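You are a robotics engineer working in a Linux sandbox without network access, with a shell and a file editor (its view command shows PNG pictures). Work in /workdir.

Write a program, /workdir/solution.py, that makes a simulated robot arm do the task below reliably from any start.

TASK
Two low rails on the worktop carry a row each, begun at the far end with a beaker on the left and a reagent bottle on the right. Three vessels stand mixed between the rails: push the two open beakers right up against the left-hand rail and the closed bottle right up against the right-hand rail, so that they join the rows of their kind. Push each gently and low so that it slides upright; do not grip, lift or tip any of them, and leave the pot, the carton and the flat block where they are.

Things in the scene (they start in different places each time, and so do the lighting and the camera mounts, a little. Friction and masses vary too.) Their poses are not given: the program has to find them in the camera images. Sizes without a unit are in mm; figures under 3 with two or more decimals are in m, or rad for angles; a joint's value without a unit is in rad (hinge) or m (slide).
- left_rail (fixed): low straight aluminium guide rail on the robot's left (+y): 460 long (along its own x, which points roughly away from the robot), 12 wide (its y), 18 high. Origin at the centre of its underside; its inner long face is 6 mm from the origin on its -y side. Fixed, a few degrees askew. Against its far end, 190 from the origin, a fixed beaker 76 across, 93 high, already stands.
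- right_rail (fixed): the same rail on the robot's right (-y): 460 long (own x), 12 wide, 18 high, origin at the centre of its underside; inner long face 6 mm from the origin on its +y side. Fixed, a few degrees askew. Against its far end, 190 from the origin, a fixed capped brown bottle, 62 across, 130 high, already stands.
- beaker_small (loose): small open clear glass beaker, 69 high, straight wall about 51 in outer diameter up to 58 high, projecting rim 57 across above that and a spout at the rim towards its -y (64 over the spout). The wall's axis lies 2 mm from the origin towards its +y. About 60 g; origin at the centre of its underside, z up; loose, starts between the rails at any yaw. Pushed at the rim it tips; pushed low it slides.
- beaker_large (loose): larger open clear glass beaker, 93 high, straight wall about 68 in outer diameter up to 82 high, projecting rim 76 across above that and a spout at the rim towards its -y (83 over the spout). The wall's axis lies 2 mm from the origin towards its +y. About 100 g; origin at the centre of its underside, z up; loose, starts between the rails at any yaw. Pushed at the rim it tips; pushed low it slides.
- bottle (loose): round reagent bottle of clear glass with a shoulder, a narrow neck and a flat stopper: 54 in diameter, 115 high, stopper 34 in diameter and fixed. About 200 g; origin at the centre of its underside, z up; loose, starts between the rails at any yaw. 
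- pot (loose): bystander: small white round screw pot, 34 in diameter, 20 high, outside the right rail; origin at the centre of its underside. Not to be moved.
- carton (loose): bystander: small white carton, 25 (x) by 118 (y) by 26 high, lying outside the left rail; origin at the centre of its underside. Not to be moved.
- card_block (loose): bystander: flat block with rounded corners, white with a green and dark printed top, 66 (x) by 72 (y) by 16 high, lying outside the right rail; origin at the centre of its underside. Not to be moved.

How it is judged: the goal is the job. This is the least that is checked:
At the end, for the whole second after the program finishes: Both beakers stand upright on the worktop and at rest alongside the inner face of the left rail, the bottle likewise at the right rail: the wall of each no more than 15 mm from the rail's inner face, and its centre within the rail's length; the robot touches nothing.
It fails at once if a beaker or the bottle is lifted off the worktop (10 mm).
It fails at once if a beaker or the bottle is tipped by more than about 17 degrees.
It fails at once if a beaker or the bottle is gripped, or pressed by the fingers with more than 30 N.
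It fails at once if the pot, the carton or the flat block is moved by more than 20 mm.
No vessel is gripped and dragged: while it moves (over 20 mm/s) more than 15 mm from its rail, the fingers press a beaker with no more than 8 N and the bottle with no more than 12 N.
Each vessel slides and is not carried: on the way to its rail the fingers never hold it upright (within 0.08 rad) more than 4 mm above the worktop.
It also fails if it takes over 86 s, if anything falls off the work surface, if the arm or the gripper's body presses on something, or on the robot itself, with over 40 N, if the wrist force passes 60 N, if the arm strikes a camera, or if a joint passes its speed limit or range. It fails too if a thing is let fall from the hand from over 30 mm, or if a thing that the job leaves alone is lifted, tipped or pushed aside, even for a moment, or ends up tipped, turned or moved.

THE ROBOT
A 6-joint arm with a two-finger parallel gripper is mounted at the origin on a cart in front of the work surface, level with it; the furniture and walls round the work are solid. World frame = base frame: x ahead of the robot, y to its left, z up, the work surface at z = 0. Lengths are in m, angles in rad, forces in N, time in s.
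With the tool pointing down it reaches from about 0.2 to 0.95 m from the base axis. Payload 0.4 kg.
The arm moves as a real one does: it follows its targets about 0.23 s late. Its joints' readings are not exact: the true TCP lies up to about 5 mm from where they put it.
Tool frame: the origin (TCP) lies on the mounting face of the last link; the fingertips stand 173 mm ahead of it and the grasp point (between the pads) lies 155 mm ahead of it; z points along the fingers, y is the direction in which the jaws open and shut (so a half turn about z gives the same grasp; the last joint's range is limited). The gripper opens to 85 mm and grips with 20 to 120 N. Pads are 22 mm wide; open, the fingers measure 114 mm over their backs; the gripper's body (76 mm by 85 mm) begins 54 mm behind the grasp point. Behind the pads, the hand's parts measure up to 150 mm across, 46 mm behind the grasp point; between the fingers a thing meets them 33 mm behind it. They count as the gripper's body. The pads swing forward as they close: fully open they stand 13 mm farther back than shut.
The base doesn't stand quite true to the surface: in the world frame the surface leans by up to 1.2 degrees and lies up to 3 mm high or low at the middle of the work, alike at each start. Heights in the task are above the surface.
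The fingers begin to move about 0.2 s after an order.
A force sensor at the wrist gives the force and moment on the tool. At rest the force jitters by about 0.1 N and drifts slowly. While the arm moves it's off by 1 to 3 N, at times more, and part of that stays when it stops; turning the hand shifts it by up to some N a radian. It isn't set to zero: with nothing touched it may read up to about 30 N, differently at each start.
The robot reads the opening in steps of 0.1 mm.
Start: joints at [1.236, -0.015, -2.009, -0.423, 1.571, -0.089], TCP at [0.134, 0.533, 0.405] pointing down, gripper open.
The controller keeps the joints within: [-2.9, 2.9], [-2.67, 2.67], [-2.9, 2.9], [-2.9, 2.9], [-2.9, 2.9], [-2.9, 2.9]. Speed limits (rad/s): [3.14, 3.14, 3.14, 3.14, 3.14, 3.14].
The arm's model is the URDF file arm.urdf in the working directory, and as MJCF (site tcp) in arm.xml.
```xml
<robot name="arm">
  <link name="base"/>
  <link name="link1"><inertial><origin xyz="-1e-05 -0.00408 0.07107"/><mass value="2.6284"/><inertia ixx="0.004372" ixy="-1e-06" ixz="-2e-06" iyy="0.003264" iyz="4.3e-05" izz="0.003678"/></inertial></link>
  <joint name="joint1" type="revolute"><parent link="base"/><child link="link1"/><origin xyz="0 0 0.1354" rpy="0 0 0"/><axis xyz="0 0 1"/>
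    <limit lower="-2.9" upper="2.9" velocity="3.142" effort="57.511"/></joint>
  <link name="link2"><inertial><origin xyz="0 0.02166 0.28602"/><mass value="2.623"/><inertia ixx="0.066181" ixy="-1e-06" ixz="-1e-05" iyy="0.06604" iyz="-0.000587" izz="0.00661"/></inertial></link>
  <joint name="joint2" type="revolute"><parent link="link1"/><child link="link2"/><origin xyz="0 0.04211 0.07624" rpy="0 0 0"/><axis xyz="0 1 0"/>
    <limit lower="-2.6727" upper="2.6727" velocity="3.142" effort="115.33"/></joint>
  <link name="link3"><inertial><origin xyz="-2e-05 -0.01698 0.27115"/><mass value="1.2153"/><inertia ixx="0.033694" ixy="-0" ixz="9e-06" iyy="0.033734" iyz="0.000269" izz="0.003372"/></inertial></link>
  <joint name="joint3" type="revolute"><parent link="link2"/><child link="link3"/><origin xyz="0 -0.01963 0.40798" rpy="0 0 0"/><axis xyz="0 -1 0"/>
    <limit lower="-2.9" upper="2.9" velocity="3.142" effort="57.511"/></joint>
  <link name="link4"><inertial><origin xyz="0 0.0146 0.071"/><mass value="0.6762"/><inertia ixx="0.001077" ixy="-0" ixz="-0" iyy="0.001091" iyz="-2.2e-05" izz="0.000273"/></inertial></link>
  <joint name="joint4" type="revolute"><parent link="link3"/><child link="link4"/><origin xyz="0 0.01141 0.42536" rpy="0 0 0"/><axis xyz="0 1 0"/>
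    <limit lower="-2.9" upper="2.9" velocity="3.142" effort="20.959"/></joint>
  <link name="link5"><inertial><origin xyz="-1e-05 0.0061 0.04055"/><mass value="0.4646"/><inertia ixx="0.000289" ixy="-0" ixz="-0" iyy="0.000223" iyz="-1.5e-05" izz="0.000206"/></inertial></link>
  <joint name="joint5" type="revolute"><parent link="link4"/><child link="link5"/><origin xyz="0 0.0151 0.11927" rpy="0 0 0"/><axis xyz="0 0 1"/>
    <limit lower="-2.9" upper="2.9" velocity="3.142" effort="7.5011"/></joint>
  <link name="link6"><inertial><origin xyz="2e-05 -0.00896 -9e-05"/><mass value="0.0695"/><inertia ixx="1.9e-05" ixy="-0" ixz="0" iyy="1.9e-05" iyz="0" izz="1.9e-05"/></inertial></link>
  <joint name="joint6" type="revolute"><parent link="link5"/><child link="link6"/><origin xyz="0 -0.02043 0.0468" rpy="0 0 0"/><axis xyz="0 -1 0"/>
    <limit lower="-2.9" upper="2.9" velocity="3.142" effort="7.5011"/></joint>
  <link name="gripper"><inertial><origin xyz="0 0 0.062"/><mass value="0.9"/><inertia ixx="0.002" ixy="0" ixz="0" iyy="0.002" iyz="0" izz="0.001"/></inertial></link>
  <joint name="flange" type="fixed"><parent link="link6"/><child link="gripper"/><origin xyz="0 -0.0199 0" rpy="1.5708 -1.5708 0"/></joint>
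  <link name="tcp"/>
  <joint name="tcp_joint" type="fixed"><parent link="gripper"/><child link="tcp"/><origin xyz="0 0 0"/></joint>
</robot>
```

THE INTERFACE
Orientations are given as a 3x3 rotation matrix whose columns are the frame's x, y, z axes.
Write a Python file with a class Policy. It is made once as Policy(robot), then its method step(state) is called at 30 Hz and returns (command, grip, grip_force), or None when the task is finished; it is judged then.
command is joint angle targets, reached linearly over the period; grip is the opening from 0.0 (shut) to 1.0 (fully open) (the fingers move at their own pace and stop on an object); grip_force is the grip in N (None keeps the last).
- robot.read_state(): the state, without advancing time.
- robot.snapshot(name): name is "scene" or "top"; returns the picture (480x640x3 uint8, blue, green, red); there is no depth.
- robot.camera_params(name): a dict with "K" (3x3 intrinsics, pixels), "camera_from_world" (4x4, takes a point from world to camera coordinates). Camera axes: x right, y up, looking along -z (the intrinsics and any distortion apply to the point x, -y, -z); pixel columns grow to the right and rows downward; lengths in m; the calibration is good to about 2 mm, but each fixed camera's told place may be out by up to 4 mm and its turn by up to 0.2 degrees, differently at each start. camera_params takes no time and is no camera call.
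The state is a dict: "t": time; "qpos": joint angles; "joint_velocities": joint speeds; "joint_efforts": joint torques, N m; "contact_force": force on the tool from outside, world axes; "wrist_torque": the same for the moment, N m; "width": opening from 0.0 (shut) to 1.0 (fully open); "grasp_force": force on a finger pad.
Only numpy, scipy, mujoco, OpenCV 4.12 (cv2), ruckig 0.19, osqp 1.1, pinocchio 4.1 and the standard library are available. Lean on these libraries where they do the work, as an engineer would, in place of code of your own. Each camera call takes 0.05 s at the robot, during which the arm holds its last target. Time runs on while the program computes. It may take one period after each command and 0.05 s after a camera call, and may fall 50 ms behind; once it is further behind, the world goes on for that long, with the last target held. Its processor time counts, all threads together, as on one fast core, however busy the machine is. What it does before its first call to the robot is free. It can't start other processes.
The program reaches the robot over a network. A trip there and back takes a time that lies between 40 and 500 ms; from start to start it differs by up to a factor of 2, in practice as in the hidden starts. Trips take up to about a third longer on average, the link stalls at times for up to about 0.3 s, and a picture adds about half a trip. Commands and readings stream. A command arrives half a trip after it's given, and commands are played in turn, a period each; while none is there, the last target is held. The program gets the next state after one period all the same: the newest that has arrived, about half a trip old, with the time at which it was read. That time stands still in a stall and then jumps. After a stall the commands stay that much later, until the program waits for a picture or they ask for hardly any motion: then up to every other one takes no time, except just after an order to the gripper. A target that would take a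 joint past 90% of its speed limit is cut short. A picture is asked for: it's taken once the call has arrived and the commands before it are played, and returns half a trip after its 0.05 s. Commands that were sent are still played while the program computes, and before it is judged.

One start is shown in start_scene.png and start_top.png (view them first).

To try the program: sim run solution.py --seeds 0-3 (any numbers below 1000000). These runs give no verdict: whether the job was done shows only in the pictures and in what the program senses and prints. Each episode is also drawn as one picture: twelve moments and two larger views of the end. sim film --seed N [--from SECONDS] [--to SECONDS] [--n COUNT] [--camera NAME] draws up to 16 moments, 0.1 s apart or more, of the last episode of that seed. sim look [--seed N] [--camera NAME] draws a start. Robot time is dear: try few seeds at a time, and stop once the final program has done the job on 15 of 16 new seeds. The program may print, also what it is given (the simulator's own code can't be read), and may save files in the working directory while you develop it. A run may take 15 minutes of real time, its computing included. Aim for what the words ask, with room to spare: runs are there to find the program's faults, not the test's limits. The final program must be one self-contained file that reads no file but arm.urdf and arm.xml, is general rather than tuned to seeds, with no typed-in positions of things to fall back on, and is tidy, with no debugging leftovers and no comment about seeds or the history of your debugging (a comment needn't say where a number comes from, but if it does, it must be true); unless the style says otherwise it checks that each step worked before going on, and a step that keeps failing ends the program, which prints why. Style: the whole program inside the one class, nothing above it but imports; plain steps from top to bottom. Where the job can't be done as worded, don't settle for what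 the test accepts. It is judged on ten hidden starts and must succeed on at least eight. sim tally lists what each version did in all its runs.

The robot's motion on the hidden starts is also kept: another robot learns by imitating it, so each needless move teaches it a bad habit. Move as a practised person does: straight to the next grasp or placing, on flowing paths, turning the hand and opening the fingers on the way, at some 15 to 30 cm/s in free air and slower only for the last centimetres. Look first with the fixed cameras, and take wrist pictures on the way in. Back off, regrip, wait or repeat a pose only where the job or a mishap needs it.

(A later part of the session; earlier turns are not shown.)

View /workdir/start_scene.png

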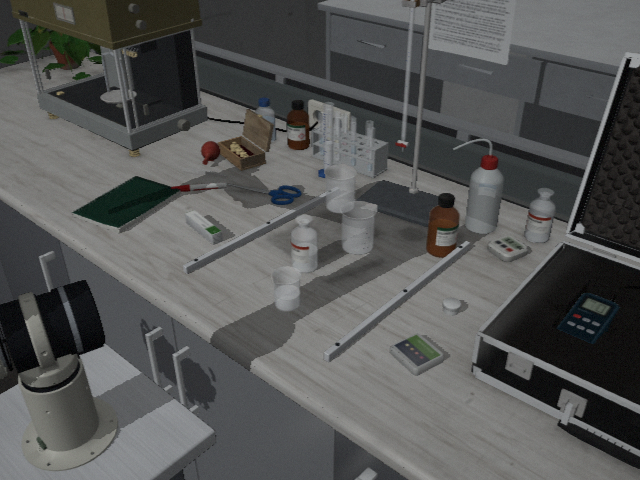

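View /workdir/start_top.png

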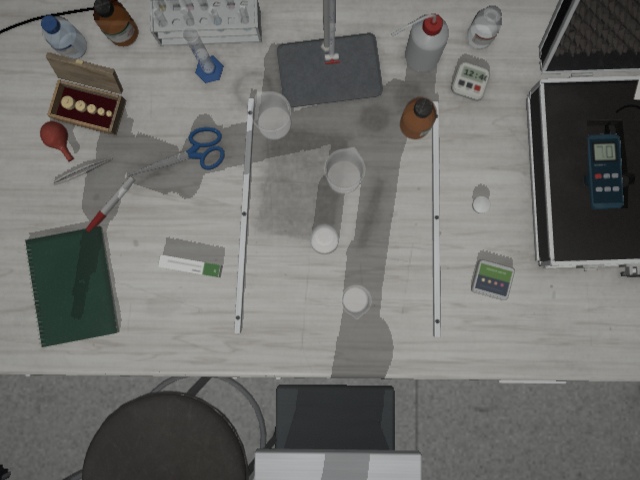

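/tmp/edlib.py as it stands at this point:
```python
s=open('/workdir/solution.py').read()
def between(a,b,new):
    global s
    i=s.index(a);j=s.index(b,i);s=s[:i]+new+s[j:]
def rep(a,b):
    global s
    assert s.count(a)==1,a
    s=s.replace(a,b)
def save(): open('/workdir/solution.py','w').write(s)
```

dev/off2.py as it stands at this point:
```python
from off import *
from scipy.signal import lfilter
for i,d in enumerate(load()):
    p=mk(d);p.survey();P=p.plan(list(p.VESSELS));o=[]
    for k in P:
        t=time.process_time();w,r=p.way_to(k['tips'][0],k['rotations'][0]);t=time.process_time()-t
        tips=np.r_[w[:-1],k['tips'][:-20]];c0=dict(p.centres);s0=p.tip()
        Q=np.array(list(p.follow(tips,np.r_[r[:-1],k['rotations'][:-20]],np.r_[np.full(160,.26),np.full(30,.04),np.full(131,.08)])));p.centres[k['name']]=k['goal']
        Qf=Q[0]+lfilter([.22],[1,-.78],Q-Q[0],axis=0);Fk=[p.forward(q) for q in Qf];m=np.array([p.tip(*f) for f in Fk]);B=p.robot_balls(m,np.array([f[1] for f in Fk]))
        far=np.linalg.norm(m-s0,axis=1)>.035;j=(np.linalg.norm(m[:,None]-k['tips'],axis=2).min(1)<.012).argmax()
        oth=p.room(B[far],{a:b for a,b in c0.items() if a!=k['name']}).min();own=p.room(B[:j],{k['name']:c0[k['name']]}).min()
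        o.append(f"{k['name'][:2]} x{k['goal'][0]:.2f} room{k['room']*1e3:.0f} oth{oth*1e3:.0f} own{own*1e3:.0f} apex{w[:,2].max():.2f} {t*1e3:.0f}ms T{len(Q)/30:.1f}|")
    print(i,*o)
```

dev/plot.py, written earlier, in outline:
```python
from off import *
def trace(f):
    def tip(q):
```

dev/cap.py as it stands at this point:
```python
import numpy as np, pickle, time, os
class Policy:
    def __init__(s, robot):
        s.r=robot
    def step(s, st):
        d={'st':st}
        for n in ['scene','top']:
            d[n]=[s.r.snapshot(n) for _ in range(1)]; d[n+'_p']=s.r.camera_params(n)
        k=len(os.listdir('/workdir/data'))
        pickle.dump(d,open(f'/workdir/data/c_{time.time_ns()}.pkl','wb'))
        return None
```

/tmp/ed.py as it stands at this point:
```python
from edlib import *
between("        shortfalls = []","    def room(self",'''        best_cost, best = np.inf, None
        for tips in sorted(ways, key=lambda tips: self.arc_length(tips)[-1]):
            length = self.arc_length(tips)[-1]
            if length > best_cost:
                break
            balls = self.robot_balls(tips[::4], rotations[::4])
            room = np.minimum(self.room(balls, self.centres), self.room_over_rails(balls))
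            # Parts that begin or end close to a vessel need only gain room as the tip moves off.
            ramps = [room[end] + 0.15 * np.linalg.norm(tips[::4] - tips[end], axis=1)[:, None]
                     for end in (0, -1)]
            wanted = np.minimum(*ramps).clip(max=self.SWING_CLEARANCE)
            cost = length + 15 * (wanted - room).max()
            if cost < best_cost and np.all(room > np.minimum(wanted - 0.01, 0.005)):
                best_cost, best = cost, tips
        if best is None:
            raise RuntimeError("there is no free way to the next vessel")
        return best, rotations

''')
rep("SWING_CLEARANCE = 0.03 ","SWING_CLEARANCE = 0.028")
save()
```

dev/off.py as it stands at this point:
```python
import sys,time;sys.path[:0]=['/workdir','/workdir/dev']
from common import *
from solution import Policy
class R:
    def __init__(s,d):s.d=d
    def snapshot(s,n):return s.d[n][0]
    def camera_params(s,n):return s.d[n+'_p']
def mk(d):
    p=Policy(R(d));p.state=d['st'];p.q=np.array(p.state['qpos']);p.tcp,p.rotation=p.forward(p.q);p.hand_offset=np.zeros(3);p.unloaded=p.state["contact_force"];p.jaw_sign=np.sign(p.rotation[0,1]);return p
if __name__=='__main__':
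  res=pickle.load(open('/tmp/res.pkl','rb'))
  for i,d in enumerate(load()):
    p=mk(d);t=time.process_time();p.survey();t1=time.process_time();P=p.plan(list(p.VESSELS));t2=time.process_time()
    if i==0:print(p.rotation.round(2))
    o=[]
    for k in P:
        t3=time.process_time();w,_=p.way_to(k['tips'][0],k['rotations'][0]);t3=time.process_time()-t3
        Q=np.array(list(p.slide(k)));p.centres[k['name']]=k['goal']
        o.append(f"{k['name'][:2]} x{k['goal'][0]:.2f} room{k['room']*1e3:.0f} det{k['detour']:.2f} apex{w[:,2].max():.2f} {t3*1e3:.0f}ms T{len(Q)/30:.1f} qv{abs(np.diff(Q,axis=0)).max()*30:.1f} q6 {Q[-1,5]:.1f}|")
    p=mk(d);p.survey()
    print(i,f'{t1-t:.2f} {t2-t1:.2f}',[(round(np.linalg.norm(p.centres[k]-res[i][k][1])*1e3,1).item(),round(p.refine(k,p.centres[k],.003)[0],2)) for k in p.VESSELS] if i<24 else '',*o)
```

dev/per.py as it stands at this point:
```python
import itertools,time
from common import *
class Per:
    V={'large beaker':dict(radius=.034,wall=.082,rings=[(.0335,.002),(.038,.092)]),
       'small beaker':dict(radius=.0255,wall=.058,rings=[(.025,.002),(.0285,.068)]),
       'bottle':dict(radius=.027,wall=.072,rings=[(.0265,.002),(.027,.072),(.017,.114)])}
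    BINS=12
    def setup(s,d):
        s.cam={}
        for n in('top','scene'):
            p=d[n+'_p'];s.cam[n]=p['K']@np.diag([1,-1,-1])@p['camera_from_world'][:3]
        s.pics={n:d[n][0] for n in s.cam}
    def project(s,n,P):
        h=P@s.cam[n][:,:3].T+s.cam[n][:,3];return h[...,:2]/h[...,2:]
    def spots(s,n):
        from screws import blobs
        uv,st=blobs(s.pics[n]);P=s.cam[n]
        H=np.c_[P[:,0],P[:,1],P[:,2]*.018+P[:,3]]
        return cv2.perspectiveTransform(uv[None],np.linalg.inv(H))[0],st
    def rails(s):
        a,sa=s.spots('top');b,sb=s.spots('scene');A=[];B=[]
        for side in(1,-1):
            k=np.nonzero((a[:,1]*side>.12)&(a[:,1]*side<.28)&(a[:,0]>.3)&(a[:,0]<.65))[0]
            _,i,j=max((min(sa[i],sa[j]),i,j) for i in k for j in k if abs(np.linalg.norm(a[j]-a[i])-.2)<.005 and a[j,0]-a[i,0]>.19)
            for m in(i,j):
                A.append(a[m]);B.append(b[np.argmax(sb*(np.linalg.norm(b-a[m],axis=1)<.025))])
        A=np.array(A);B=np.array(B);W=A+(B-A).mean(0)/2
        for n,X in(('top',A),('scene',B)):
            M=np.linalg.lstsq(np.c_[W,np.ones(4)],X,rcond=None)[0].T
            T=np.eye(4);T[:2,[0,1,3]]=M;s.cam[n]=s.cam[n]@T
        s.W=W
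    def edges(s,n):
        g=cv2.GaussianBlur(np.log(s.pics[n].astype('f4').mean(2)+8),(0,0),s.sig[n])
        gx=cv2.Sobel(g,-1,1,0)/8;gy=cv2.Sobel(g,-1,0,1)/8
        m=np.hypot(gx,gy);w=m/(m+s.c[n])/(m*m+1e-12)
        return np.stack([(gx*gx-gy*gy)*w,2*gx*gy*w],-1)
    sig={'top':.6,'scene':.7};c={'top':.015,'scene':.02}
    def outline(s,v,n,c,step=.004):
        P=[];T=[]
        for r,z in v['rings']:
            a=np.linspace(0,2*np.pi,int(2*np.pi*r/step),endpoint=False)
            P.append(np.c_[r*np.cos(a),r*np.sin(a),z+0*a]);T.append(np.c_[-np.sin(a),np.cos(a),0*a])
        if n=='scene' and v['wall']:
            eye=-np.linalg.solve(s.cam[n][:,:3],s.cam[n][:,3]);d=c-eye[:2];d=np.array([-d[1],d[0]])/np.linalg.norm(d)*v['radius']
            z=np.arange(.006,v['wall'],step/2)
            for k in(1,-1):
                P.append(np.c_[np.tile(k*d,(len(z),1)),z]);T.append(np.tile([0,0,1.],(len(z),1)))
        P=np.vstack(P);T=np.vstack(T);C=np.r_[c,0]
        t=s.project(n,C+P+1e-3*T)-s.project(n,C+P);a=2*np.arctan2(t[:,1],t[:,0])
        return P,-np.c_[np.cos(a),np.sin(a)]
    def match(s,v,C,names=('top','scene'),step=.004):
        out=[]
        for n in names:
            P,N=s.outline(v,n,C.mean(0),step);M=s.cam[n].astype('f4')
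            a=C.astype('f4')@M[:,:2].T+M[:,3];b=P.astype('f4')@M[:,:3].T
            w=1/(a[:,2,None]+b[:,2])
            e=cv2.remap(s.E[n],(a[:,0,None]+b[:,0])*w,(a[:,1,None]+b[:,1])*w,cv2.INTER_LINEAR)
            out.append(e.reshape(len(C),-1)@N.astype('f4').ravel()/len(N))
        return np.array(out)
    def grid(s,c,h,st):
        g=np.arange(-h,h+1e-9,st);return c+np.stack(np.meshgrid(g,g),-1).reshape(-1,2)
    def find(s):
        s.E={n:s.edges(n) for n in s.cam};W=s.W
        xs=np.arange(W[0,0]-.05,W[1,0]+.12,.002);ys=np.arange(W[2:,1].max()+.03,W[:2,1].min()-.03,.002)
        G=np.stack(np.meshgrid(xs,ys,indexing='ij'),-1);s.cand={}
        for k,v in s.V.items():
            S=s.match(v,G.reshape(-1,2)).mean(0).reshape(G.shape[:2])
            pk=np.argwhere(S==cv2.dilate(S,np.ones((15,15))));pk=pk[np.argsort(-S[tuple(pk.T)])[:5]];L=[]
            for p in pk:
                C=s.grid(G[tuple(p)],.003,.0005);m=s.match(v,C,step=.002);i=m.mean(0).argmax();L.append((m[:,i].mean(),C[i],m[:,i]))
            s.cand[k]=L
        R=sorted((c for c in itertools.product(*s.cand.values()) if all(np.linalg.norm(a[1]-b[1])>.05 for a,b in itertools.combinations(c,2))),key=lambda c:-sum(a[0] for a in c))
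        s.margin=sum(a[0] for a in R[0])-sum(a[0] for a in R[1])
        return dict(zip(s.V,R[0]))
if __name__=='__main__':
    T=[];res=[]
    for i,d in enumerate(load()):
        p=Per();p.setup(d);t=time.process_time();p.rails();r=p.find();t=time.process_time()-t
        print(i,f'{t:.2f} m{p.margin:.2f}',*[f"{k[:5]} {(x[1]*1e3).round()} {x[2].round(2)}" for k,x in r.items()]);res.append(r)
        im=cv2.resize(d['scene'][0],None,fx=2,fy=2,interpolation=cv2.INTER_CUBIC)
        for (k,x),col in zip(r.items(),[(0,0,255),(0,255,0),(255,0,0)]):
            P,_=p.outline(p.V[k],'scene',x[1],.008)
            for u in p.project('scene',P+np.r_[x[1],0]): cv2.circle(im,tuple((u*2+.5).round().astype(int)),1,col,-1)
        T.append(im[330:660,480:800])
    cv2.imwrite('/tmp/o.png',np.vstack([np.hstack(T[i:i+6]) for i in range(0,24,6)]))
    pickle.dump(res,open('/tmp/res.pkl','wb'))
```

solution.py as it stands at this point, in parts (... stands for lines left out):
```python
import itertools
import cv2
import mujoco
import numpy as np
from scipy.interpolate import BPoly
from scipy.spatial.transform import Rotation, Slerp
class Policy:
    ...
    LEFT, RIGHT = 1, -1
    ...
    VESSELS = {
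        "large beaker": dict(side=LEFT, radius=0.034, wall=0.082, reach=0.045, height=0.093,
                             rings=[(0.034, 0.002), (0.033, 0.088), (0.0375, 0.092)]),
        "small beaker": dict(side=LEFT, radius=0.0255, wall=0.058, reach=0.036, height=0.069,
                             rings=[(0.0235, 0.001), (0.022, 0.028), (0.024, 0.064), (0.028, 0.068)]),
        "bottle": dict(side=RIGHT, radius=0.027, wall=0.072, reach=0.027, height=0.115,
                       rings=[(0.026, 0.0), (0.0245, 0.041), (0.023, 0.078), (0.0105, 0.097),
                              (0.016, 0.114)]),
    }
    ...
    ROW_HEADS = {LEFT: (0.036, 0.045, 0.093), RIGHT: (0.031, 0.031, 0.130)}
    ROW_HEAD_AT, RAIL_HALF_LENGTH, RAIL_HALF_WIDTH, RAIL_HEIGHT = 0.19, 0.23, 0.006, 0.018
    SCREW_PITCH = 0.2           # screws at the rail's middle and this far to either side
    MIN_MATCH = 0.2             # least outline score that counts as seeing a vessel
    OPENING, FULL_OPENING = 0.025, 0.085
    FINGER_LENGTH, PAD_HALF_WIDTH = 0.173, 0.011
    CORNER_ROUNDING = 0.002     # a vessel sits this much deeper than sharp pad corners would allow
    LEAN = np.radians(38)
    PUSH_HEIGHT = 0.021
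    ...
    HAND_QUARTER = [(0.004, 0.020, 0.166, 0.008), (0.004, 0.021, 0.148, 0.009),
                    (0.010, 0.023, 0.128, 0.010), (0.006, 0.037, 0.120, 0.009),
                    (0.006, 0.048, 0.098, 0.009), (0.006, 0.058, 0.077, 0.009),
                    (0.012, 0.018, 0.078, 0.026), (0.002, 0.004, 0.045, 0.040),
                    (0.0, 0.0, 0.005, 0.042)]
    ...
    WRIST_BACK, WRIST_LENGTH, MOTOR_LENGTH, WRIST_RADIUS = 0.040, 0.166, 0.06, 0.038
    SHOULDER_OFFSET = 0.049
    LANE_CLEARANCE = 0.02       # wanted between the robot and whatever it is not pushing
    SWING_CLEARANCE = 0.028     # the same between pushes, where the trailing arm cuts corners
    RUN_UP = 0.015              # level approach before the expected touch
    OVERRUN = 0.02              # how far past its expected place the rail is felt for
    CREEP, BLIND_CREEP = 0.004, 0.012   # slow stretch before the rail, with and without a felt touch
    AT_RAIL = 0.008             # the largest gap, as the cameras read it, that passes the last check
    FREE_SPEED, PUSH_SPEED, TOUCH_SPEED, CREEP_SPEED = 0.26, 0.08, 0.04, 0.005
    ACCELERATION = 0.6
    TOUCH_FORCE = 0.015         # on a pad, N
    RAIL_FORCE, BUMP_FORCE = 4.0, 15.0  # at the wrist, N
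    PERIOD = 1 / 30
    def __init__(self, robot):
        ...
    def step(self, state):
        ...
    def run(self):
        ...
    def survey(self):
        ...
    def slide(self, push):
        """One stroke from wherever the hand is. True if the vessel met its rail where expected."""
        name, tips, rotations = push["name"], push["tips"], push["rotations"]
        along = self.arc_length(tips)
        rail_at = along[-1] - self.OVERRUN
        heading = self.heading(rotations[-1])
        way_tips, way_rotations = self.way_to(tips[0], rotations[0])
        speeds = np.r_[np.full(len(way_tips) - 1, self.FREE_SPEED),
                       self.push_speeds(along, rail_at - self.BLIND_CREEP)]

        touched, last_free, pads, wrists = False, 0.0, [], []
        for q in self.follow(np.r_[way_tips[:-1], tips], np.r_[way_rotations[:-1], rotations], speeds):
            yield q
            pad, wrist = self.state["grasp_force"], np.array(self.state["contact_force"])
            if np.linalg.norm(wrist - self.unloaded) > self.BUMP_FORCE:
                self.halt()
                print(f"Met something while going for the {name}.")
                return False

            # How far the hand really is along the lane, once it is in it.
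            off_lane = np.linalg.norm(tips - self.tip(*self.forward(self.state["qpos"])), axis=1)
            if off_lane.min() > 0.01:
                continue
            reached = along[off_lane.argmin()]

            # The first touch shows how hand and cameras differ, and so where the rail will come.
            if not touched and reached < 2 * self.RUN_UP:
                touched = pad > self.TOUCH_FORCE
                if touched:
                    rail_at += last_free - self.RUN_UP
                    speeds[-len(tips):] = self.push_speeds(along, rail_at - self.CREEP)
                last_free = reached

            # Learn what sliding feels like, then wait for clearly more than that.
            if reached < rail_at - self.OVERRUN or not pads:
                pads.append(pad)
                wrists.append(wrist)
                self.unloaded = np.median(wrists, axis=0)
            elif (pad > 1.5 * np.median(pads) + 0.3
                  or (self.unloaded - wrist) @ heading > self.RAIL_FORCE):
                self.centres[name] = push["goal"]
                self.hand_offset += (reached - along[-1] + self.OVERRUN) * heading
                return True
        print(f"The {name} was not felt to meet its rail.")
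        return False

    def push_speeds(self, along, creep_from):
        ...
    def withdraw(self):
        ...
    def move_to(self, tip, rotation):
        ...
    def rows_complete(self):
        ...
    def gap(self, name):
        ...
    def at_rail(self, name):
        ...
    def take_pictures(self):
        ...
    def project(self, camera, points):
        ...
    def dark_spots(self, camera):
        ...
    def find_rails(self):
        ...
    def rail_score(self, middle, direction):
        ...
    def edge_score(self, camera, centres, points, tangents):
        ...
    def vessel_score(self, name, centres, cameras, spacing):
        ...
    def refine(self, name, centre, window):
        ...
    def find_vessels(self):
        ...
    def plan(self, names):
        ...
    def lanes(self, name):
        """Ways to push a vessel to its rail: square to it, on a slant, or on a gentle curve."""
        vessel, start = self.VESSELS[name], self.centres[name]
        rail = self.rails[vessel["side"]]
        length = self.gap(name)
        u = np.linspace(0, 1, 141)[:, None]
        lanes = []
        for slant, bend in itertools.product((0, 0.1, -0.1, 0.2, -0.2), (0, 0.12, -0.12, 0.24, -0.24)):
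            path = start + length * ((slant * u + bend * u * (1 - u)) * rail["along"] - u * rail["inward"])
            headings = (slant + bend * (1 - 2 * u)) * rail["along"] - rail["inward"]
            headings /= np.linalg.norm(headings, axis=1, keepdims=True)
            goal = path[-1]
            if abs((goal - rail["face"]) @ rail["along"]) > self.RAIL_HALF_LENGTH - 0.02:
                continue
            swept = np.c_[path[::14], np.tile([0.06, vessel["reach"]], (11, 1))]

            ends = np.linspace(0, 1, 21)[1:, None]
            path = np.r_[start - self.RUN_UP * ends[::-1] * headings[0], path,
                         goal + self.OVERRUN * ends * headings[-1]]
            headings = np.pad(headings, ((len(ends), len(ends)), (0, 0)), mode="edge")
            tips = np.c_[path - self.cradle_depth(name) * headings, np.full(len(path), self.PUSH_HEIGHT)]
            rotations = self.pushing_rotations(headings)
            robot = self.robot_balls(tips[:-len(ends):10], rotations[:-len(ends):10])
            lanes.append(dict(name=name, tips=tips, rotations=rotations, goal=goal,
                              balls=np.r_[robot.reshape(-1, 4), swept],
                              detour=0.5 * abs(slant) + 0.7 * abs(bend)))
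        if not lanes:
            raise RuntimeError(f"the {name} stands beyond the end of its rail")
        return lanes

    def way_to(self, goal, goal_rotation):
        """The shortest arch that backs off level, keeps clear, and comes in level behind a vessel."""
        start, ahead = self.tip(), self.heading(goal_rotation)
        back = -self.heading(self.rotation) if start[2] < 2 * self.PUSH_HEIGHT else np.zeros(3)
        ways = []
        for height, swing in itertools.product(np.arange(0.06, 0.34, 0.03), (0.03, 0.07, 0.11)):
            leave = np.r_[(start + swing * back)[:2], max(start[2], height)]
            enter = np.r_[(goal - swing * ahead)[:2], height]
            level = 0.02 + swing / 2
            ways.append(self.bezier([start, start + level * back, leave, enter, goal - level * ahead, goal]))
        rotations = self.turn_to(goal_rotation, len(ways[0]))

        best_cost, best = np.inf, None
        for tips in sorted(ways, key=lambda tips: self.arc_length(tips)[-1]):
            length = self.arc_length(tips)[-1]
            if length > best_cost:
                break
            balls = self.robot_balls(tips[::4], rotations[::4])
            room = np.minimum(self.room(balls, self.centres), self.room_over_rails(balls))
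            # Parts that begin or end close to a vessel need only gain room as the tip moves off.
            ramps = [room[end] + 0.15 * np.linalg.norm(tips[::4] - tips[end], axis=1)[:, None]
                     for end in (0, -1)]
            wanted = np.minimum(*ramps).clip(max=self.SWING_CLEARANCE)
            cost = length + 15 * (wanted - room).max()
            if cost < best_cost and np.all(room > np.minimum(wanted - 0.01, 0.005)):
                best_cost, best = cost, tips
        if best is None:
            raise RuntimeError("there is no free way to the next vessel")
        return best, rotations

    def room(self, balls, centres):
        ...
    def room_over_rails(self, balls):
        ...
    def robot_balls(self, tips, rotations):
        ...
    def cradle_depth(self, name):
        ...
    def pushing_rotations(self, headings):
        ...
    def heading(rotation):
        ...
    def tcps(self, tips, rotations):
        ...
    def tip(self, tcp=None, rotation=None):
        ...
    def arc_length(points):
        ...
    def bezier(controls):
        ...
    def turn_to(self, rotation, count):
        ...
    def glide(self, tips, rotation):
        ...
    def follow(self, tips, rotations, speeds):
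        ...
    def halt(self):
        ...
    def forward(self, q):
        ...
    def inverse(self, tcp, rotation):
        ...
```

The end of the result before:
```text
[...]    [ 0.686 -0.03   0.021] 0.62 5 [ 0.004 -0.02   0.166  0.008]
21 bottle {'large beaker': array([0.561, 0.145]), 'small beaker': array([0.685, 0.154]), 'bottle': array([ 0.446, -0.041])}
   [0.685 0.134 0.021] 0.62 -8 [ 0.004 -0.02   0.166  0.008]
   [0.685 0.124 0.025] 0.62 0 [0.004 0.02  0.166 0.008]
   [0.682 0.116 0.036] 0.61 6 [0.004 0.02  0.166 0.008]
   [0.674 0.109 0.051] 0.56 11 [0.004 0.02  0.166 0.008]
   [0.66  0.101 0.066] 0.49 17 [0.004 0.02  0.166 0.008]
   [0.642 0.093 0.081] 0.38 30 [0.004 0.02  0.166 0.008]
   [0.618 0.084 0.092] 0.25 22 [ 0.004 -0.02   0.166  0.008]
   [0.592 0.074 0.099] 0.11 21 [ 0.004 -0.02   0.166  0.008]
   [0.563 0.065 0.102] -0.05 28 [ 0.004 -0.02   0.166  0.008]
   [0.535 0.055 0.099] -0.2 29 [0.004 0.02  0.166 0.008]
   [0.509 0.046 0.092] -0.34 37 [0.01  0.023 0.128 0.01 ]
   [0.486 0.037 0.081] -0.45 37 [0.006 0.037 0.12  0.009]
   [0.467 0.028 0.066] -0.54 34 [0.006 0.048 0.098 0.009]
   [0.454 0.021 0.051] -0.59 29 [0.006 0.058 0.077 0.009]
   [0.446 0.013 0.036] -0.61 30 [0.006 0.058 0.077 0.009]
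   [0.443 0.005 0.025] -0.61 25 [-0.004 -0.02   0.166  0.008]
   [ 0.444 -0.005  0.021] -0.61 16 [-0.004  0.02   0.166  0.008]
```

```bash
cd /workdir; cat > /tmp/ed.py <<'E'
from edlib import *
between("    def way_to(","    def room(self",'''    def way_to(self, goal, goal_rotation):
        """A short arch that backs off level, keeps clear, and comes in level behind a vessel."""
        start, ahead = self.tip(), self.heading(goal_rotation)
        back = -self.heading(self.rotation) if start[2] < 2 * self.PUSH_HEIGHT else np.zeros(3)
        arches = np.array([[start, start + 0.8 * off * back,
                            np.r_[(start + off * back)[:2], max(start[2], height)],
                            np.r_[(goal - on * ahead)[:2], height], goal - 0.8 * on * ahead, goal]
                           for height in np.arange(0.07, 0.33, 0.05)
                           for off in (0.06, 0.11) for on in (0.04, 0.07, 0.11)])
        ways = self.bezier(arches.swapaxes(0, 1)).swapaxes(0, 1)
        rotations = self.turn_to(goal_rotation, len(ways[0]))

        costs = []
        for tips in ways[:, ::5]:
            balls = self.robot_balls(tips, rotations[::5])
            room = np.minimum(self.room(balls, self.centres), self.room_over_rails(balls)).min(axis=1)
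            along = self.arc_length(tips)
            crowding = np.maximum(self.SWING_CLEARANCE - room, 0) ** 2 @ np.gradient(along)
            # At both ends the fingers are meant to be near a vessel.
            free = np.all(room[(along > 0.03) & (along < along[-1] - 0.03)] > 0.002)
            costs.append(along[-1] + 8000 * crowding if free else np.inf)
        if min(costs) == np.inf:
            raise RuntimeError("there is no free way to the next vessel")
        return ways[np.argmin(costs)], rotations

''')
rep("SWING_CLEARANCE = 0.028","SWING_CLEARANCE = 0.03 ")
save()
E
python /tmp/ed.py; OMP_NUM_THREADS=1 python dev/off2.py
```

```text
0 bo x0.68 room21 oth21 own28 apex0.23 29ms T6.2| la x0.56 room24 oth9 own12 apex0.11 26ms T4.5| sm x0.42 room51 oth27 own18 apex0.05 23ms T4.4|
1 sm x0.68 room16 oth25 own12 apex0.26 28ms T6.4| la x0.54 room21 oth21 own17 apex0.05 21ms T3.6| bo x0.46 room26 oth15 own18 apex0.08 40ms T4.5|
2 la x0.45 room22 oth22 own16 apex0.26 46ms T5.9| bo x0.70 room18 oth15 own24 apex0.05 39ms T4.8| sm x0.57 room32 oth28 own14 apex0.05 44ms T4.2|
3 bo x0.70 room26 oth27 own28 apex0.23 34ms T5.7| la x0.56 room24 oth22 own16 apex0.08 33ms T4.9| sm x0.46 room21 oth27 own15 apex0.05 43ms T4.3|
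4 bo x0.44 room20 oth19 own28 apex0.23 39ms T5.7| la x0.68 room19 oth19 own14 apex0.05 45ms T4.2| sm x0.57 room35 oth27 own16 apex0.05 47ms T3.7|
5 bo x0.43 room22 oth21 own25 apex0.23 43ms T5.3| la x0.56 room25 oth19 own11 apex0.11 38ms T4.7| sm x0.68 room27 oth26 own16 apex0.05 43ms T3.9|
6 la x0.48 room20 oth19 own16 apex0.24 43ms T5.9| bo x0.67 room20 oth20 own24 apex0.05 41ms T4.4| sm x0.60 room22 oth21 own16 apex0.08 40ms T5.1|
7 bo x0.68 room20 oth21 own23 apex0.23 42ms T6.0| la x0.56 room27 oth23 own15 apex0.11 46ms T5.0| sm x0.44 room45 oth19 own15 apex0.11 35ms T4.7|
8 la x0.55 room24 oth24 own16 apex0.26 39ms T5.8| sm x0.68 room33 oth26 own13 apex0.05 46ms T3.6| bo x0.45 room21 oth19 own21 apex0.15 41ms T5.1|
9 la x0.43 room35 oth35 own17 apex0.26 34ms T6.0| sm x0.62 room14 oth14 own15 apex0.18 40ms T5.5| bo x0.57 room26 oth17 own26 apex0.05 30ms T3.6|
10 la x0.44 room30 oth29 own17 apex0.26 41ms T5.7| sm x0.69 room23 oth22 own17 apex0.05 47ms T4.7| bo x0.53 room21 oth15 own24 apex0.08 44ms T4.8|
11 bo x0.43 room26 oth26 own26 apex0.23 39ms T5.1| la x0.65 room19 oth19 own12 apex0.11 40ms T4.2| sm x0.54 room19 oth18 own15 apex0.11 40ms T4.8|
12 sm x0.45 room26 oth26 own15 apex0.23 35ms T5.8| la x0.67 room20 oth18 own17 apex0.05 34ms T4.2| bo x0.55 room17 oth13 own22 apex0.11 43ms T5.0|
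13 la x0.54 room22 oth22 own16 apex0.26 37ms T6.0| sm x0.69 room27 oth24 own16 apex0.05 39ms T3.7| bo x0.43 room29 oth13 own25 apex0.08 38ms T3.6|
14 la x0.55 room20 oth20 own15 apex0.26 30ms T5.7| sm x0.43 room37 oth27 own18 apex0.05 32ms T3.9| bo x0.69 room45 oth17 own23 apex0.08 41ms T3.8|
15 bo x0.68 room15 oth15 own23 apex0.23 40ms T6.3| la x0.55 room21 oth21 own15 apex0.05 47ms T3.7| sm x0.45 room19 oth19 own15 apex0.11 44ms T5.1|
16 sm x0.45 room21 oth21 own16 apex0.24 33ms T6.6| la x0.57 room21 oth21 own15 apex0.15 40ms T4.8| bo x0.65 room13 oth9 own9 apex0.08 35ms T4.3|
17 bo x0.44 room24 oth23 own27 apex0.23 38ms T5.5| sm x0.56 room22 oth16 own13 apex0.08 39ms T4.2| la x0.68 room21 oth19 own18 apex0.05 37ms T3.7|
18 la x0.45 room21 oth21 own16 apex0.26 35ms T6.0| bo x0.55 room21 oth15 own20 apex0.08 37ms T4.4| sm x0.68 room15 oth17 own12 apex0.11 37ms T4.8|
19 bo x0.68 room20 oth21 own24 apex0.23 36ms T5.9| la x0.56 room23 oth23 own16 apex0.11 37ms T5.3| sm x0.44 room32 oth18 own16 apex0.11 30ms T4.8|
20 la x0.55 room21 oth21 own16 apex0.26 40ms T6.1| sm x0.45 room20 oth19 own16 apex0.11 32ms T5.0| bo x0.70 room24 oth14 own23 apex0.11 41ms T4.5|
21 la x0.56 room22 oth20 own16 apex0.26 48ms T6.1| sm x0.69 room20 oth19 own12 apex0.11 42ms T4.3| bo x0.46 room43 oth17 own24 apex0.08 39ms T4.1|
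22 sm x0.43 room26 oth26 own17 apex0.24 43ms T6.6| la x0.67 room20 oth21 own15 apex0.18 39ms T4.9| bo x0.56 room35 oth17 own25 apex0.05 39ms T3.7|
23 bo x0.68 room25 oth18 own18 apex0.23 42ms T5.5| la x0.56 room20 oth20 own14 apex0.05 37ms T4.0| sm x0.45 room36 oth18 own15 apex0.11 37ms T4.4|
```

```bash
cd /workdir; cat > dev/mc.py <<'E'
from off import *
rng=np.random.default_rng(int(sys.argv[1]));d=load()[0];rooms=[];fail=0
for it in range(100):
    p=mk(d);p.rails={}
    for side in(1,-1):
        a=rng.uniform(-.072,.072);al=np.array([np.cos(a),np.sin(a)]);inw=side*np.array([al[1],-al[0]]);f=np.array([.6+rng.uniform(-.012,.012),side*.19+rng.uniform(-.015,.015)])+.006*inw
        p.rails[side]=dict(face=f,along=al,inward=inw,head=f+.19*al+p.ROW_HEADS[side][0]*inw)
    xs=rng.permutation([.44,.558,.677]);p.centres={n:np.array([x+rng.uniform(-.014,.014),rng.uniform(-.045,.045)]) for n,x in zip(p.VESSELS,xs)}
    try:
        P=p.plan(list(p.VESSELS));rooms.append(min(k['room'] for k in P))
        for k in P:
            w,r=p.way_to(k['tips'][0],k['rotations'][0]);list(p.follow(np.r_[w[:-1],k['tips'][:-20]],np.r_[r[:-1],k['rotations'][:-20]],np.full(321,.26)));p.centres[k['name']]=k['goal']
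        list(p.withdraw())
    except RuntimeError as e:print(e,p.centres)
print((np.percentile(rooms,[0,2,5,10,25,50])*1e3).round())
E
for i in 1 2 3; do OMP_NUM_THREADS=1 python dev/mc.py $i & done; wait
cat > /tmp/d.py <<'E'
import sys;sys.path.insert(0,'/workdir/dev')
from plot import *
for f in glob.glob('logs/*'):
    L=pickle.load(open(f,'rb'));g=np.array([s['grasp_force'] for s,_ in L['steps']])
    for i0,i1,n,*_ in L['slides']:
        x=g[i0+40:i1];x=x[np.argmax(x>0):]
        print(n,'median',np.median(x[:-30]).round(2),'max before',x[-60:-5].max().round(2),'trail excess',max(x[i]-np.median(x[i-12:i]) for i in range(max(len(x)-60,12),len(x)-5)).round(2),g[i1-6:i1+4].round(2))
E
python /tmp/d.py; sim run dev/cap.py --seeds 100-135 | tail -1
```

```text
there is no free lane for the small beaker {'large beaker': array([0.56989985, 0.00925185]), 'small beaker': array([ 0.66511708, -0.03107111]), 'bottle': array([ 0.43001114, -0.00395959])}
[ 4.  8. 11. 14. 18. 20.]
there is no free lane for the bottle {'large beaker': array([0.43392879, 0.02920339]), 'small beaker': array([ 0.56488655, -0.03358667]), 'bottle': array([0.68557777, 0.0298126 ])}
there is no free lane for the bottle {'large beaker': array([0.57013871, 0.04065622]), 'small beaker': array([ 0.43961254, -0.04019015]), 'bottle': array([0.68648894, 0.02175054])}
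[ 1.  8. 11. 13. 17. 20.]
[ 2.  6.  9. 12. 17. 20.]
large beaker median 0.08 max before 0.13 trail excess 0.04 [0.13 0.13 0.13 0.13 0.13 0.25 0.47 0.69 0.85 0.85]
bottle median 0.48 max before 0.51 trail excess 0.19 [0.51 0.59 0.68 0.74 0.84 0.94 1.12 1.19 1.34 1.46]
small beaker median 0.06 max before 0.08 trail excess 0.0 [0.06 0.06 0.08 0.08 0.16 0.28 0.61 0.65 0.79 0.96]
bottle median 0.4 max before 0.52 trail excess 0.13 [0.31 0.3  0.52 0.58 0.71 0.81 0.92 1.04 1.13 1.26]
large beaker median 0.11 max before 0.11 trail excess 0.01 [0.11 0.11 0.17 0.33 0.44 0.44 0.79 0.89 1.07 1.2 ]
small beaker median 0.06 max before 0.08 trail excess 0.02 [0.06 0.06 0.06 0.06 0.14 0.2  0.45 0.6  0.77 0.93]
large beaker median 0.12 max before 0.14 trail excess 0.04 [0.13 0.13 0.13 0.13 0.18 0.33 0.51 0.62 0.76 0.94]
small beaker median 0.07 max before 0.09 trail excess 0.01 [0.07 0.07 0.07 0.09 0.25 0.38 0.58 0.76 1.   1.25]
bottle median 0.37 max before 0.3 trail excess 0.03 [0.29 0.53 0.62 0.69 0.78 0.86 1.02 1.14 1.27 1.41]
large beaker median 0.11 max before 0.12 trail excess 0.01 [0.11 0.11 0.11 0.11 0.11 0.12 0.47 0.61 0.74 0.85]
small beaker median 0.1 max before 0.11 trail excess 0.04 [0.11 0.11 0.11 0.11 0.25 0.36 0.45 0.55 0.67 0.78]
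bottle median 0.46 max before 0.53 trail excess 0.05 [0.51 0.51 0.51 0.51 0.51 0.7  0.92 1.14 1.34 1.54]
36 run
```

```bash
cd /workdir; cat > /tmp/ed.py <<'E'
from edlib import *
rep("itertools.product((0, 0.1, -0.1, 0.2, -0.2), (0, 0.12, -0.12, 0.24, -0.24)):\n","""itertools.product(0.07 * np.arange(-3, 4), 0.12 * np.arange(-3, 4)):
""")
rep("            if abs((goal - rail[\"face\"]) @ rail[\"along\"]) > self.RAIL_HALF_LENGTH - 0.02:\n",
"            if (abs(slant - bend) > 0.45        # would glance along the rail\n                    or abs((goal - rail[\"face\"]) @ rail[\"along\"]) > self.RAIL_HALF_LENGTH - 0.02):\n")
rep("1.5 * np.median(pads) + 0.3","2 * np.median(pads) + 0.25")
rep("if reached < rail_at - self.OVERRUN or not pads","if reached < rail_at - self.BLIND_CREEP or not pads")
rep("""        if min(costs) == np.inf:
            raise RuntimeError("there is no free way to the next vessel")
        return ways[np.argmin(costs)], rotations
""","""        return (ways[np.argmin(costs)] if min(costs) < np.inf else None), rotations
""")
rep("""        speeds = np.r_[np.full(len(way""","""        if way_tips is None:
            print(f"There is no free way to the {name} from here.")
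            return False
        speeds = np.r_[np.full(len(way""")
save()
E
python /tmp/ed.py; for i in 1 2 3; do OMP_NUM_THREADS=1 python dev/mc.py $i & done; wait
cat > dev/perchk.py <<'E'
from off import *
import itertools
T=[]
for i,d in enumerate(load()):
    p=mk(d);t=time.process_time();p.survey();t1=time.process_time();P=p.plan(list(p.VESSELS));t2=time.process_time()
    N=list(p.VESSELS);C=list(p.centres.values());S=np.array([[p.refine(n,c,.012)[0] for c in C] for n in N])
    tot=sorted(sum(S[a,b] for a,b in enumerate(q)) for q in itertools.permutations(range(3)))
    dis=[]
    E=p.edges
    for n,c in p.centres.items():
        p.edges={'scene':E['scene']};dis.append(np.linalg.norm(p.refine(n,c,.009)[1]-c));p.edges=E
    R=[(r['face']*1e3).round().tolist()+[round(np.degrees(r['along'][1]),1).item()] for r in p.rails.values()]
    print(i,f'{t1-t:.2f} {t2-t1:.2f}',np.diag(S).round(2),f'margin {tot[-1]-tot[-2]:.2f} scene-dis {max(dis)*1e3:.1f} room {min(k["room"] for k in P)*1e3:.0f}',R)
    im=cv2.resize(d['scene'][0],None,fx=1.5,fy=1.5,interpolation=cv2.INTER_CUBIC);a=np.linspace(0,6.28,14)
    for (n,c),col in zip(p.centres.items(),[(0,0,255),(0,255,0),(255,0,0)]):
        for r,h in (p.VESSELS[n]['rings'][0],p.VESSELS[n]['rings'][-1]):
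            for u in p.project('scene',np.c_[c[0]+r*np.cos(a),c[1]+r*np.sin(a),h+0*a]):cv2.circle(im,tuple((u*1.5+.25).round().astype(int)),1,col,-1)
    T.append(im[250:490,370:590])
cv2.imwrite('/tmp/o.png',np.vstack([np.hstack(T[i:i+9]) for i in range(24,60,9)]))
E
OMP_NUM_THREADS=1 python dev/perchk.py
```

View /tmp/o.png

```text
there is no free lane for the bottle {'large beaker': array([0.43392879, 0.02920339]), 'small beaker': array([ 0.56488655, -0.03358667]), 'bottle': array([0.68557777, 0.0298126 ])}
[ 1.  9. 12. 14. 17. 20.]
[ 3.  7. 10. 13. 18. 20.]
[ 4.  8. 12. 15. 19. 20.]
0 0.29 0.19 [0.45 0.55 0.52] margin 0.29 scene-dis 1.8 room 21 [[599.0, 195.0, 3.6], [596.0, -183.0, -0.7]]
1 0.30 0.19 [0.64 0.6  0.62] margin 0.31 scene-dis 2.2 room 18 [[592.0, 175.0, 0.8], [594.0, -187.0, -2.5]]
2 0.30 0.19 [0.57 0.57 0.47] margin 0.27 scene-dis 1.2 room 20 [[596.0, 181.0, -3.2], [602.0, -176.0, -3.6]]
3 0.29 0.21 [0.5  0.53 0.45] margin 0.13 scene-dis 1.3 room 21 [[604.0, 178.0, -4.1], [606.0, -174.0, 1.7]]
4 0.34 0.19 [0.53 0.53 0.59] margin 0.19 scene-dis 1.5 room 19 [[602.0, 183.0, -3.7], [597.0, -185.0, -2.9]]
5 0.29 0.19 [0.56 0.48 0.59] margin 0.26 scene-dis 2.7 room 22 [[604.0, 188.0, -1.9], [592.0, -180.0, -1.9]]
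6 0.28 0.19 [0.55 0.53 0.59] margin 0.22 scene-dis 1.5 room 20 [[600.0, 191.0, -2.1], [595.0, -176.0, 2.7]]
7 0.22 0.15 [0.41 0.47 0.45] margin 0.18 scene-dis 0.8 room 22 [[602.0, 181.0, -0.8], [610.0, -180.0, -1.3]]
8 0.32 0.20 [0.5  0.52 0.57] margin 0.29 scene-dis 1.1 room 23 [[608.0, 181.0, 2.0], [606.0, -171.0, 3.3]]
9 0.28 0.19 [0.54 0.53 0.61] margin 0.40 scene-dis 1.3 room 14 [[599.0, 194.0, 2.3], [607.0, -186.0, -1.0]]
10 0.27 0.19 [0.5  0.5  0.57] margin 0.34 scene-dis 0.9 room 21 [[609.0, 179.0, -2.9], [602.0, -188.0, 2.7]]
11 0.30 0.20 [0.44 0.51 0.59] margin 0.31 scene-dis 0.9 room 19 [[587.0, 181.0, -3.7], [588.0, -175.0, -3.0]]
12 0.27 0.19 [0.56 0.53 0.63] margin 0.32 scene-dis 1.2 room 17 [[595.0, 192.0, -2.7], [596.0, -190.0, -3.3]]
13 0.25 0.19 [0.43 0.53 0.58] margin 0.26 scene-dis 1.9 room 20 [[606.0, 191.0, -2.1], [594.0, -173.0, -3.9]]
14 0.28 0.21 [0.5  0.54 0.5 ] margin 0.23 scene-dis 1.9 room 20 [[604.0, 185.0, 2.9], [602.0, -178.0, 1.8]]
15 0.33 0.21 [0.53 0.51 0.52] margin 0.24 scene-dis 1.2 room 17 [[603.0, 190.0, -3.7], [601.0, -191.0, -1.2]]
16 0.31 0.18 [0.44 0.51 0.52] margin 0.23 scene-dis 0.7 room 13 [[601.0, 180.0, -1.2], [602.0, -195.0, 2.9]]
17 0.29 0.22 [0.49 0.56 0.59] margin 0.33 scene-dis 2.4 room 18 [[602.0, 177.0, -1.0], [592.0, -184.0, 0.9]]
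18 0.28 0.20 [0.57 0.55 0.62] margin 0.37 scene-dis 1.1 room 16 [[598.0, 188.0, -3.2], [608.0, -181.0, 0.8]]
19 0.29 0.22 [0.54 0.53 0.53] margin 0.23 scene-dis 1.1 room 22 [[594.0, 193.0, -3.5], [594.0, -176.0, 0.7]]
20 0.33 0.19 [0.54 0.52 0.58] margin 0.30 scene-dis 0.9 room 20 [[609.0, 192.0, -3.2], [607.0, -168.0, -3.2]]
21 0.28 0.21 [0.38 0.46 0.47] margin 0.26 scene-dis 1.7 room 20 [[596.0, 179.0, 0.3], [599.0, -196.0, 4.0]]
22 0.29 0.21 [0.48 0.5  0.59] margin 0.27 scene-dis 0.9 room 20 [[594.0, 174.0, 1.1], [595.0, -176.0, 2.6]]
23 0.27 0.18 [0.49 0.55 0.47] margin 0.22 scene-dis 1.2 room 20 [[603.0, 185.0, -3.3], [602.0, -176.0, -2.5]]
24 0.30 0.17 [0.55 0.52 0.56] margin 0.30 scene-dis 0.9 room 20 [[595.0, 178.0, 3.0], [603.0, -191.0, 1.3]]
25 0.28 0.19 [0.48 0.56 0.56] margin 0.31 scene-dis 0.7 room 19 [[606.0, 181.0, 0.8], [596.0, -173.0, -1.2]]
26 0.28 0.19 [0.44 0.54 0.63] margin 0.39 scene-dis 1.8 room 19 [[595.0, 186.0, -1.6], [604.0, -184.0, 0.6]]
27 0.28 0.17 [0.53 0.49 0.5 ] margin 0.21 scene-dis 0.7 room 8 [[606.0, 181.0, -3.6], [608.0, -185.0, 3.3]]
28 0.25 0.17 [0.48 0.56 0.58] margin 0.27 scene-dis 1.1 room 16 [[599.0, 184.0, -3.0], [593.0, -180.0, -0.6]]
29 0.22 0.18 [0.51 0.57 0.51] margin 0.30 scene-dis 3.7 room 20 [[607.0, 173.0, -0.5], [607.0, -190.0, -2.5]]
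30 0.27 0.19 [0.51 0.57 0.62] margin 0.32 scene-dis 2.3 room 19 [[604.0, 198.0, -0.3], [599.0, -186.0, 0.1]]
31 0.29 0.18 [0.5  0.5  0.55] margin 0.33 scene-dis 1.3 room 20 [[602.0, 179.0, 1.7], [600.0, -196.0, 4.0]]
32 0.27 0.18 [0.59 0.58 0.53] margin 0.33 scene-dis 0.8 room 20 [[598.0, 188.0, -1.5], [600.0, -193.0, 0.1]]
33 0.29 0.22 [0.49 0.57 0.63] margin 0.36 scene-dis 2.2 room 21 [[602.0, 182.0, -1.2], [593.0, -197.0, 3.2]]
34 0.29 0.20 [0.51 0.55 0.41] margin 0.20 scene-dis 1.1 room 14 [[603.0, 181.0, -0.1], [592.0, -177.0, 1.6]]
35 0.29 0.21 [0.5  0.62 0.57] margin 0.26 scene-dis 1.1 room 20 [[595.0, 173.0, 1.2], [604.0, -194.0, 3.6]]
36 0.26 0.20 [0.52 0.53 0.58] margin 0.36 scene-dis 1.9 room 19 [[593.0, 191.0, -3.8], [593.0, -183.0, -1.8]]
37 0.27 0.20 [0.58 0.62 0.54] margin 0.26 scene-dis 1.1 room 20 [[594.0, 178.0, 0.8], [600.0, -170.0, -2.9]]
38 0.29 0.21 [0.51 0.47 0.59] margin 0.26 scene-dis 1.1 room 19 [[600.0, 177.0, 1.6], [598.0, -178.0, 0.1]]
39 0.29 0.18 [0.54 0.57 0.56] margin 0.26 scene-dis 0.9 room 24 [[603.0, 182.0, 2.3], [591.0, -194.0, -0.8]]
40 0.27 0.18 [0.53 0.49 0.51] margin 0.24 scene-dis 1.2 room 17 [[593.0, 192.0, 3.5], [597.0, -181.0, 0.2]]
41 0.27 0.19 [0.46 0.49 0.43] margin 0.17 scene-dis 1.7 room 20 [[600.0, 174.0, -1.2], [594.0, -189.0, -0.9]]
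42 0.32 0.21 [0.48 0.53 0.56] margin 0.27 scene-dis 1.2 room 23 [[598.0, 191.0, -2.4], [591.0, -196.0, 3.3]]
43 0.31 0.20 [0.43 0.55 0.62] margin 0.28 scene-dis 1.3 room 24 [[606.0, 189.0, -3.0], [603.0, -193.0, -3.9]]
44 0.28 0.19 [0.55 0.53 0.61] margin 0.32 scene-dis 2.3 room 20 [[605.0, 169.0, 1.2], [601.0, -186.0, -1.0]]
45 0.26 0.18 [0.46 0.51 0.55] margin 0.35 scene-dis 1.1 room 21 [[600.0, 177.0, 0.5], [599.0, -178.0, -1.0]]
46 0.28 0.18 [0.48 0.58 0.63] margin 0.36 scene-dis 1.5 room 21 [[602.0, 175.0, -2.5], [602.0, -184.0, -3.5]]
47 0.26 0.20 [0.5  0.49 0.59] margin 0.27 scene-dis 1.1 room 14 [[603.0, 175.0, -2.4], [596.0, -174.0, -1.7]]
48 0.30 0.22 [0.46 0.58 0.64] margin 0.36 scene-dis 3.4 room 21 [[609.0, 193.0, 1.8], [606.0, -169.0, 0.7]]
49 0.30 0.20 [0.53 0.58 0.56] margin 0.26 scene-dis 2.0 room 22 [[603.0, 183.0, -2.6], [592.0, -178.0, 3.3]]
50 0.28 0.20 [0.53 0.53 0.65] margin 0.46 scene-dis 3.2 room 21 [[596.0, 195.0, 3.9], [597.0, -190.0, 3.5]]
51 0.23 0.20 [0.53 0.55 0.58] margin 0.33 scene-dis 1.3 room 19 [[590.0, 176.0, 3.2], [594.0, -183.0, 2.4]]
52 0.32 0.22 [0.58 0.58 0.59] margin 0.29 scene-dis 1.9 room 21 [[600.0, 182.0, -0.6], [591.0, -182.0, 2.9]]
53 0.29 0.19 [0.49 0.53 0.61] margin 0.34 scene-dis 1.1 room 20 [[596.0, 177.0, 3.3], [603.0, -179.0, -1.1]]
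54 0.30 0.17 [0.53 0.55 0.55] margin 0.30 scene-dis 3.0 room 19 [[596.0, 176.0, -0.7], [602.0, -182.0, 0.2]]
55 0.28 0.20 [0.52 0.51 0.49] margin 0.27 scene-dis 1.7 room 20 [[601.0, 186.0, -2.7], [592.0, -173.0, 0.7]]
56 0.28 0.20 [0.47 0.51 0.5 ] margin 0.20 scene-dis 1.5 room 20 [[597.0, 187.0, 3.1], [608.0, -183.0, 3.6]]
57 0.27 0.18 [0.43 0.49 0.46] margin 0.34 scene-dis 3.4 room 20 [[612.0, 187.0, 0.4], [606.0, -185.0, 3.0]]
58 0.32 0.19 [0.52 0.53 0.53] margin 0.25 scene-dis 2.2 room 20 [[605.0, 176.0, 2.2], [595.0, -183.0, 1.3]]
59 0.23 0.17 [0.48 0.47 0.57] margin 0.22 scene-dis 1.9 room 14 [[599.0, 177.0, 4.0], [594.0, -191.0, 0.2]]
```

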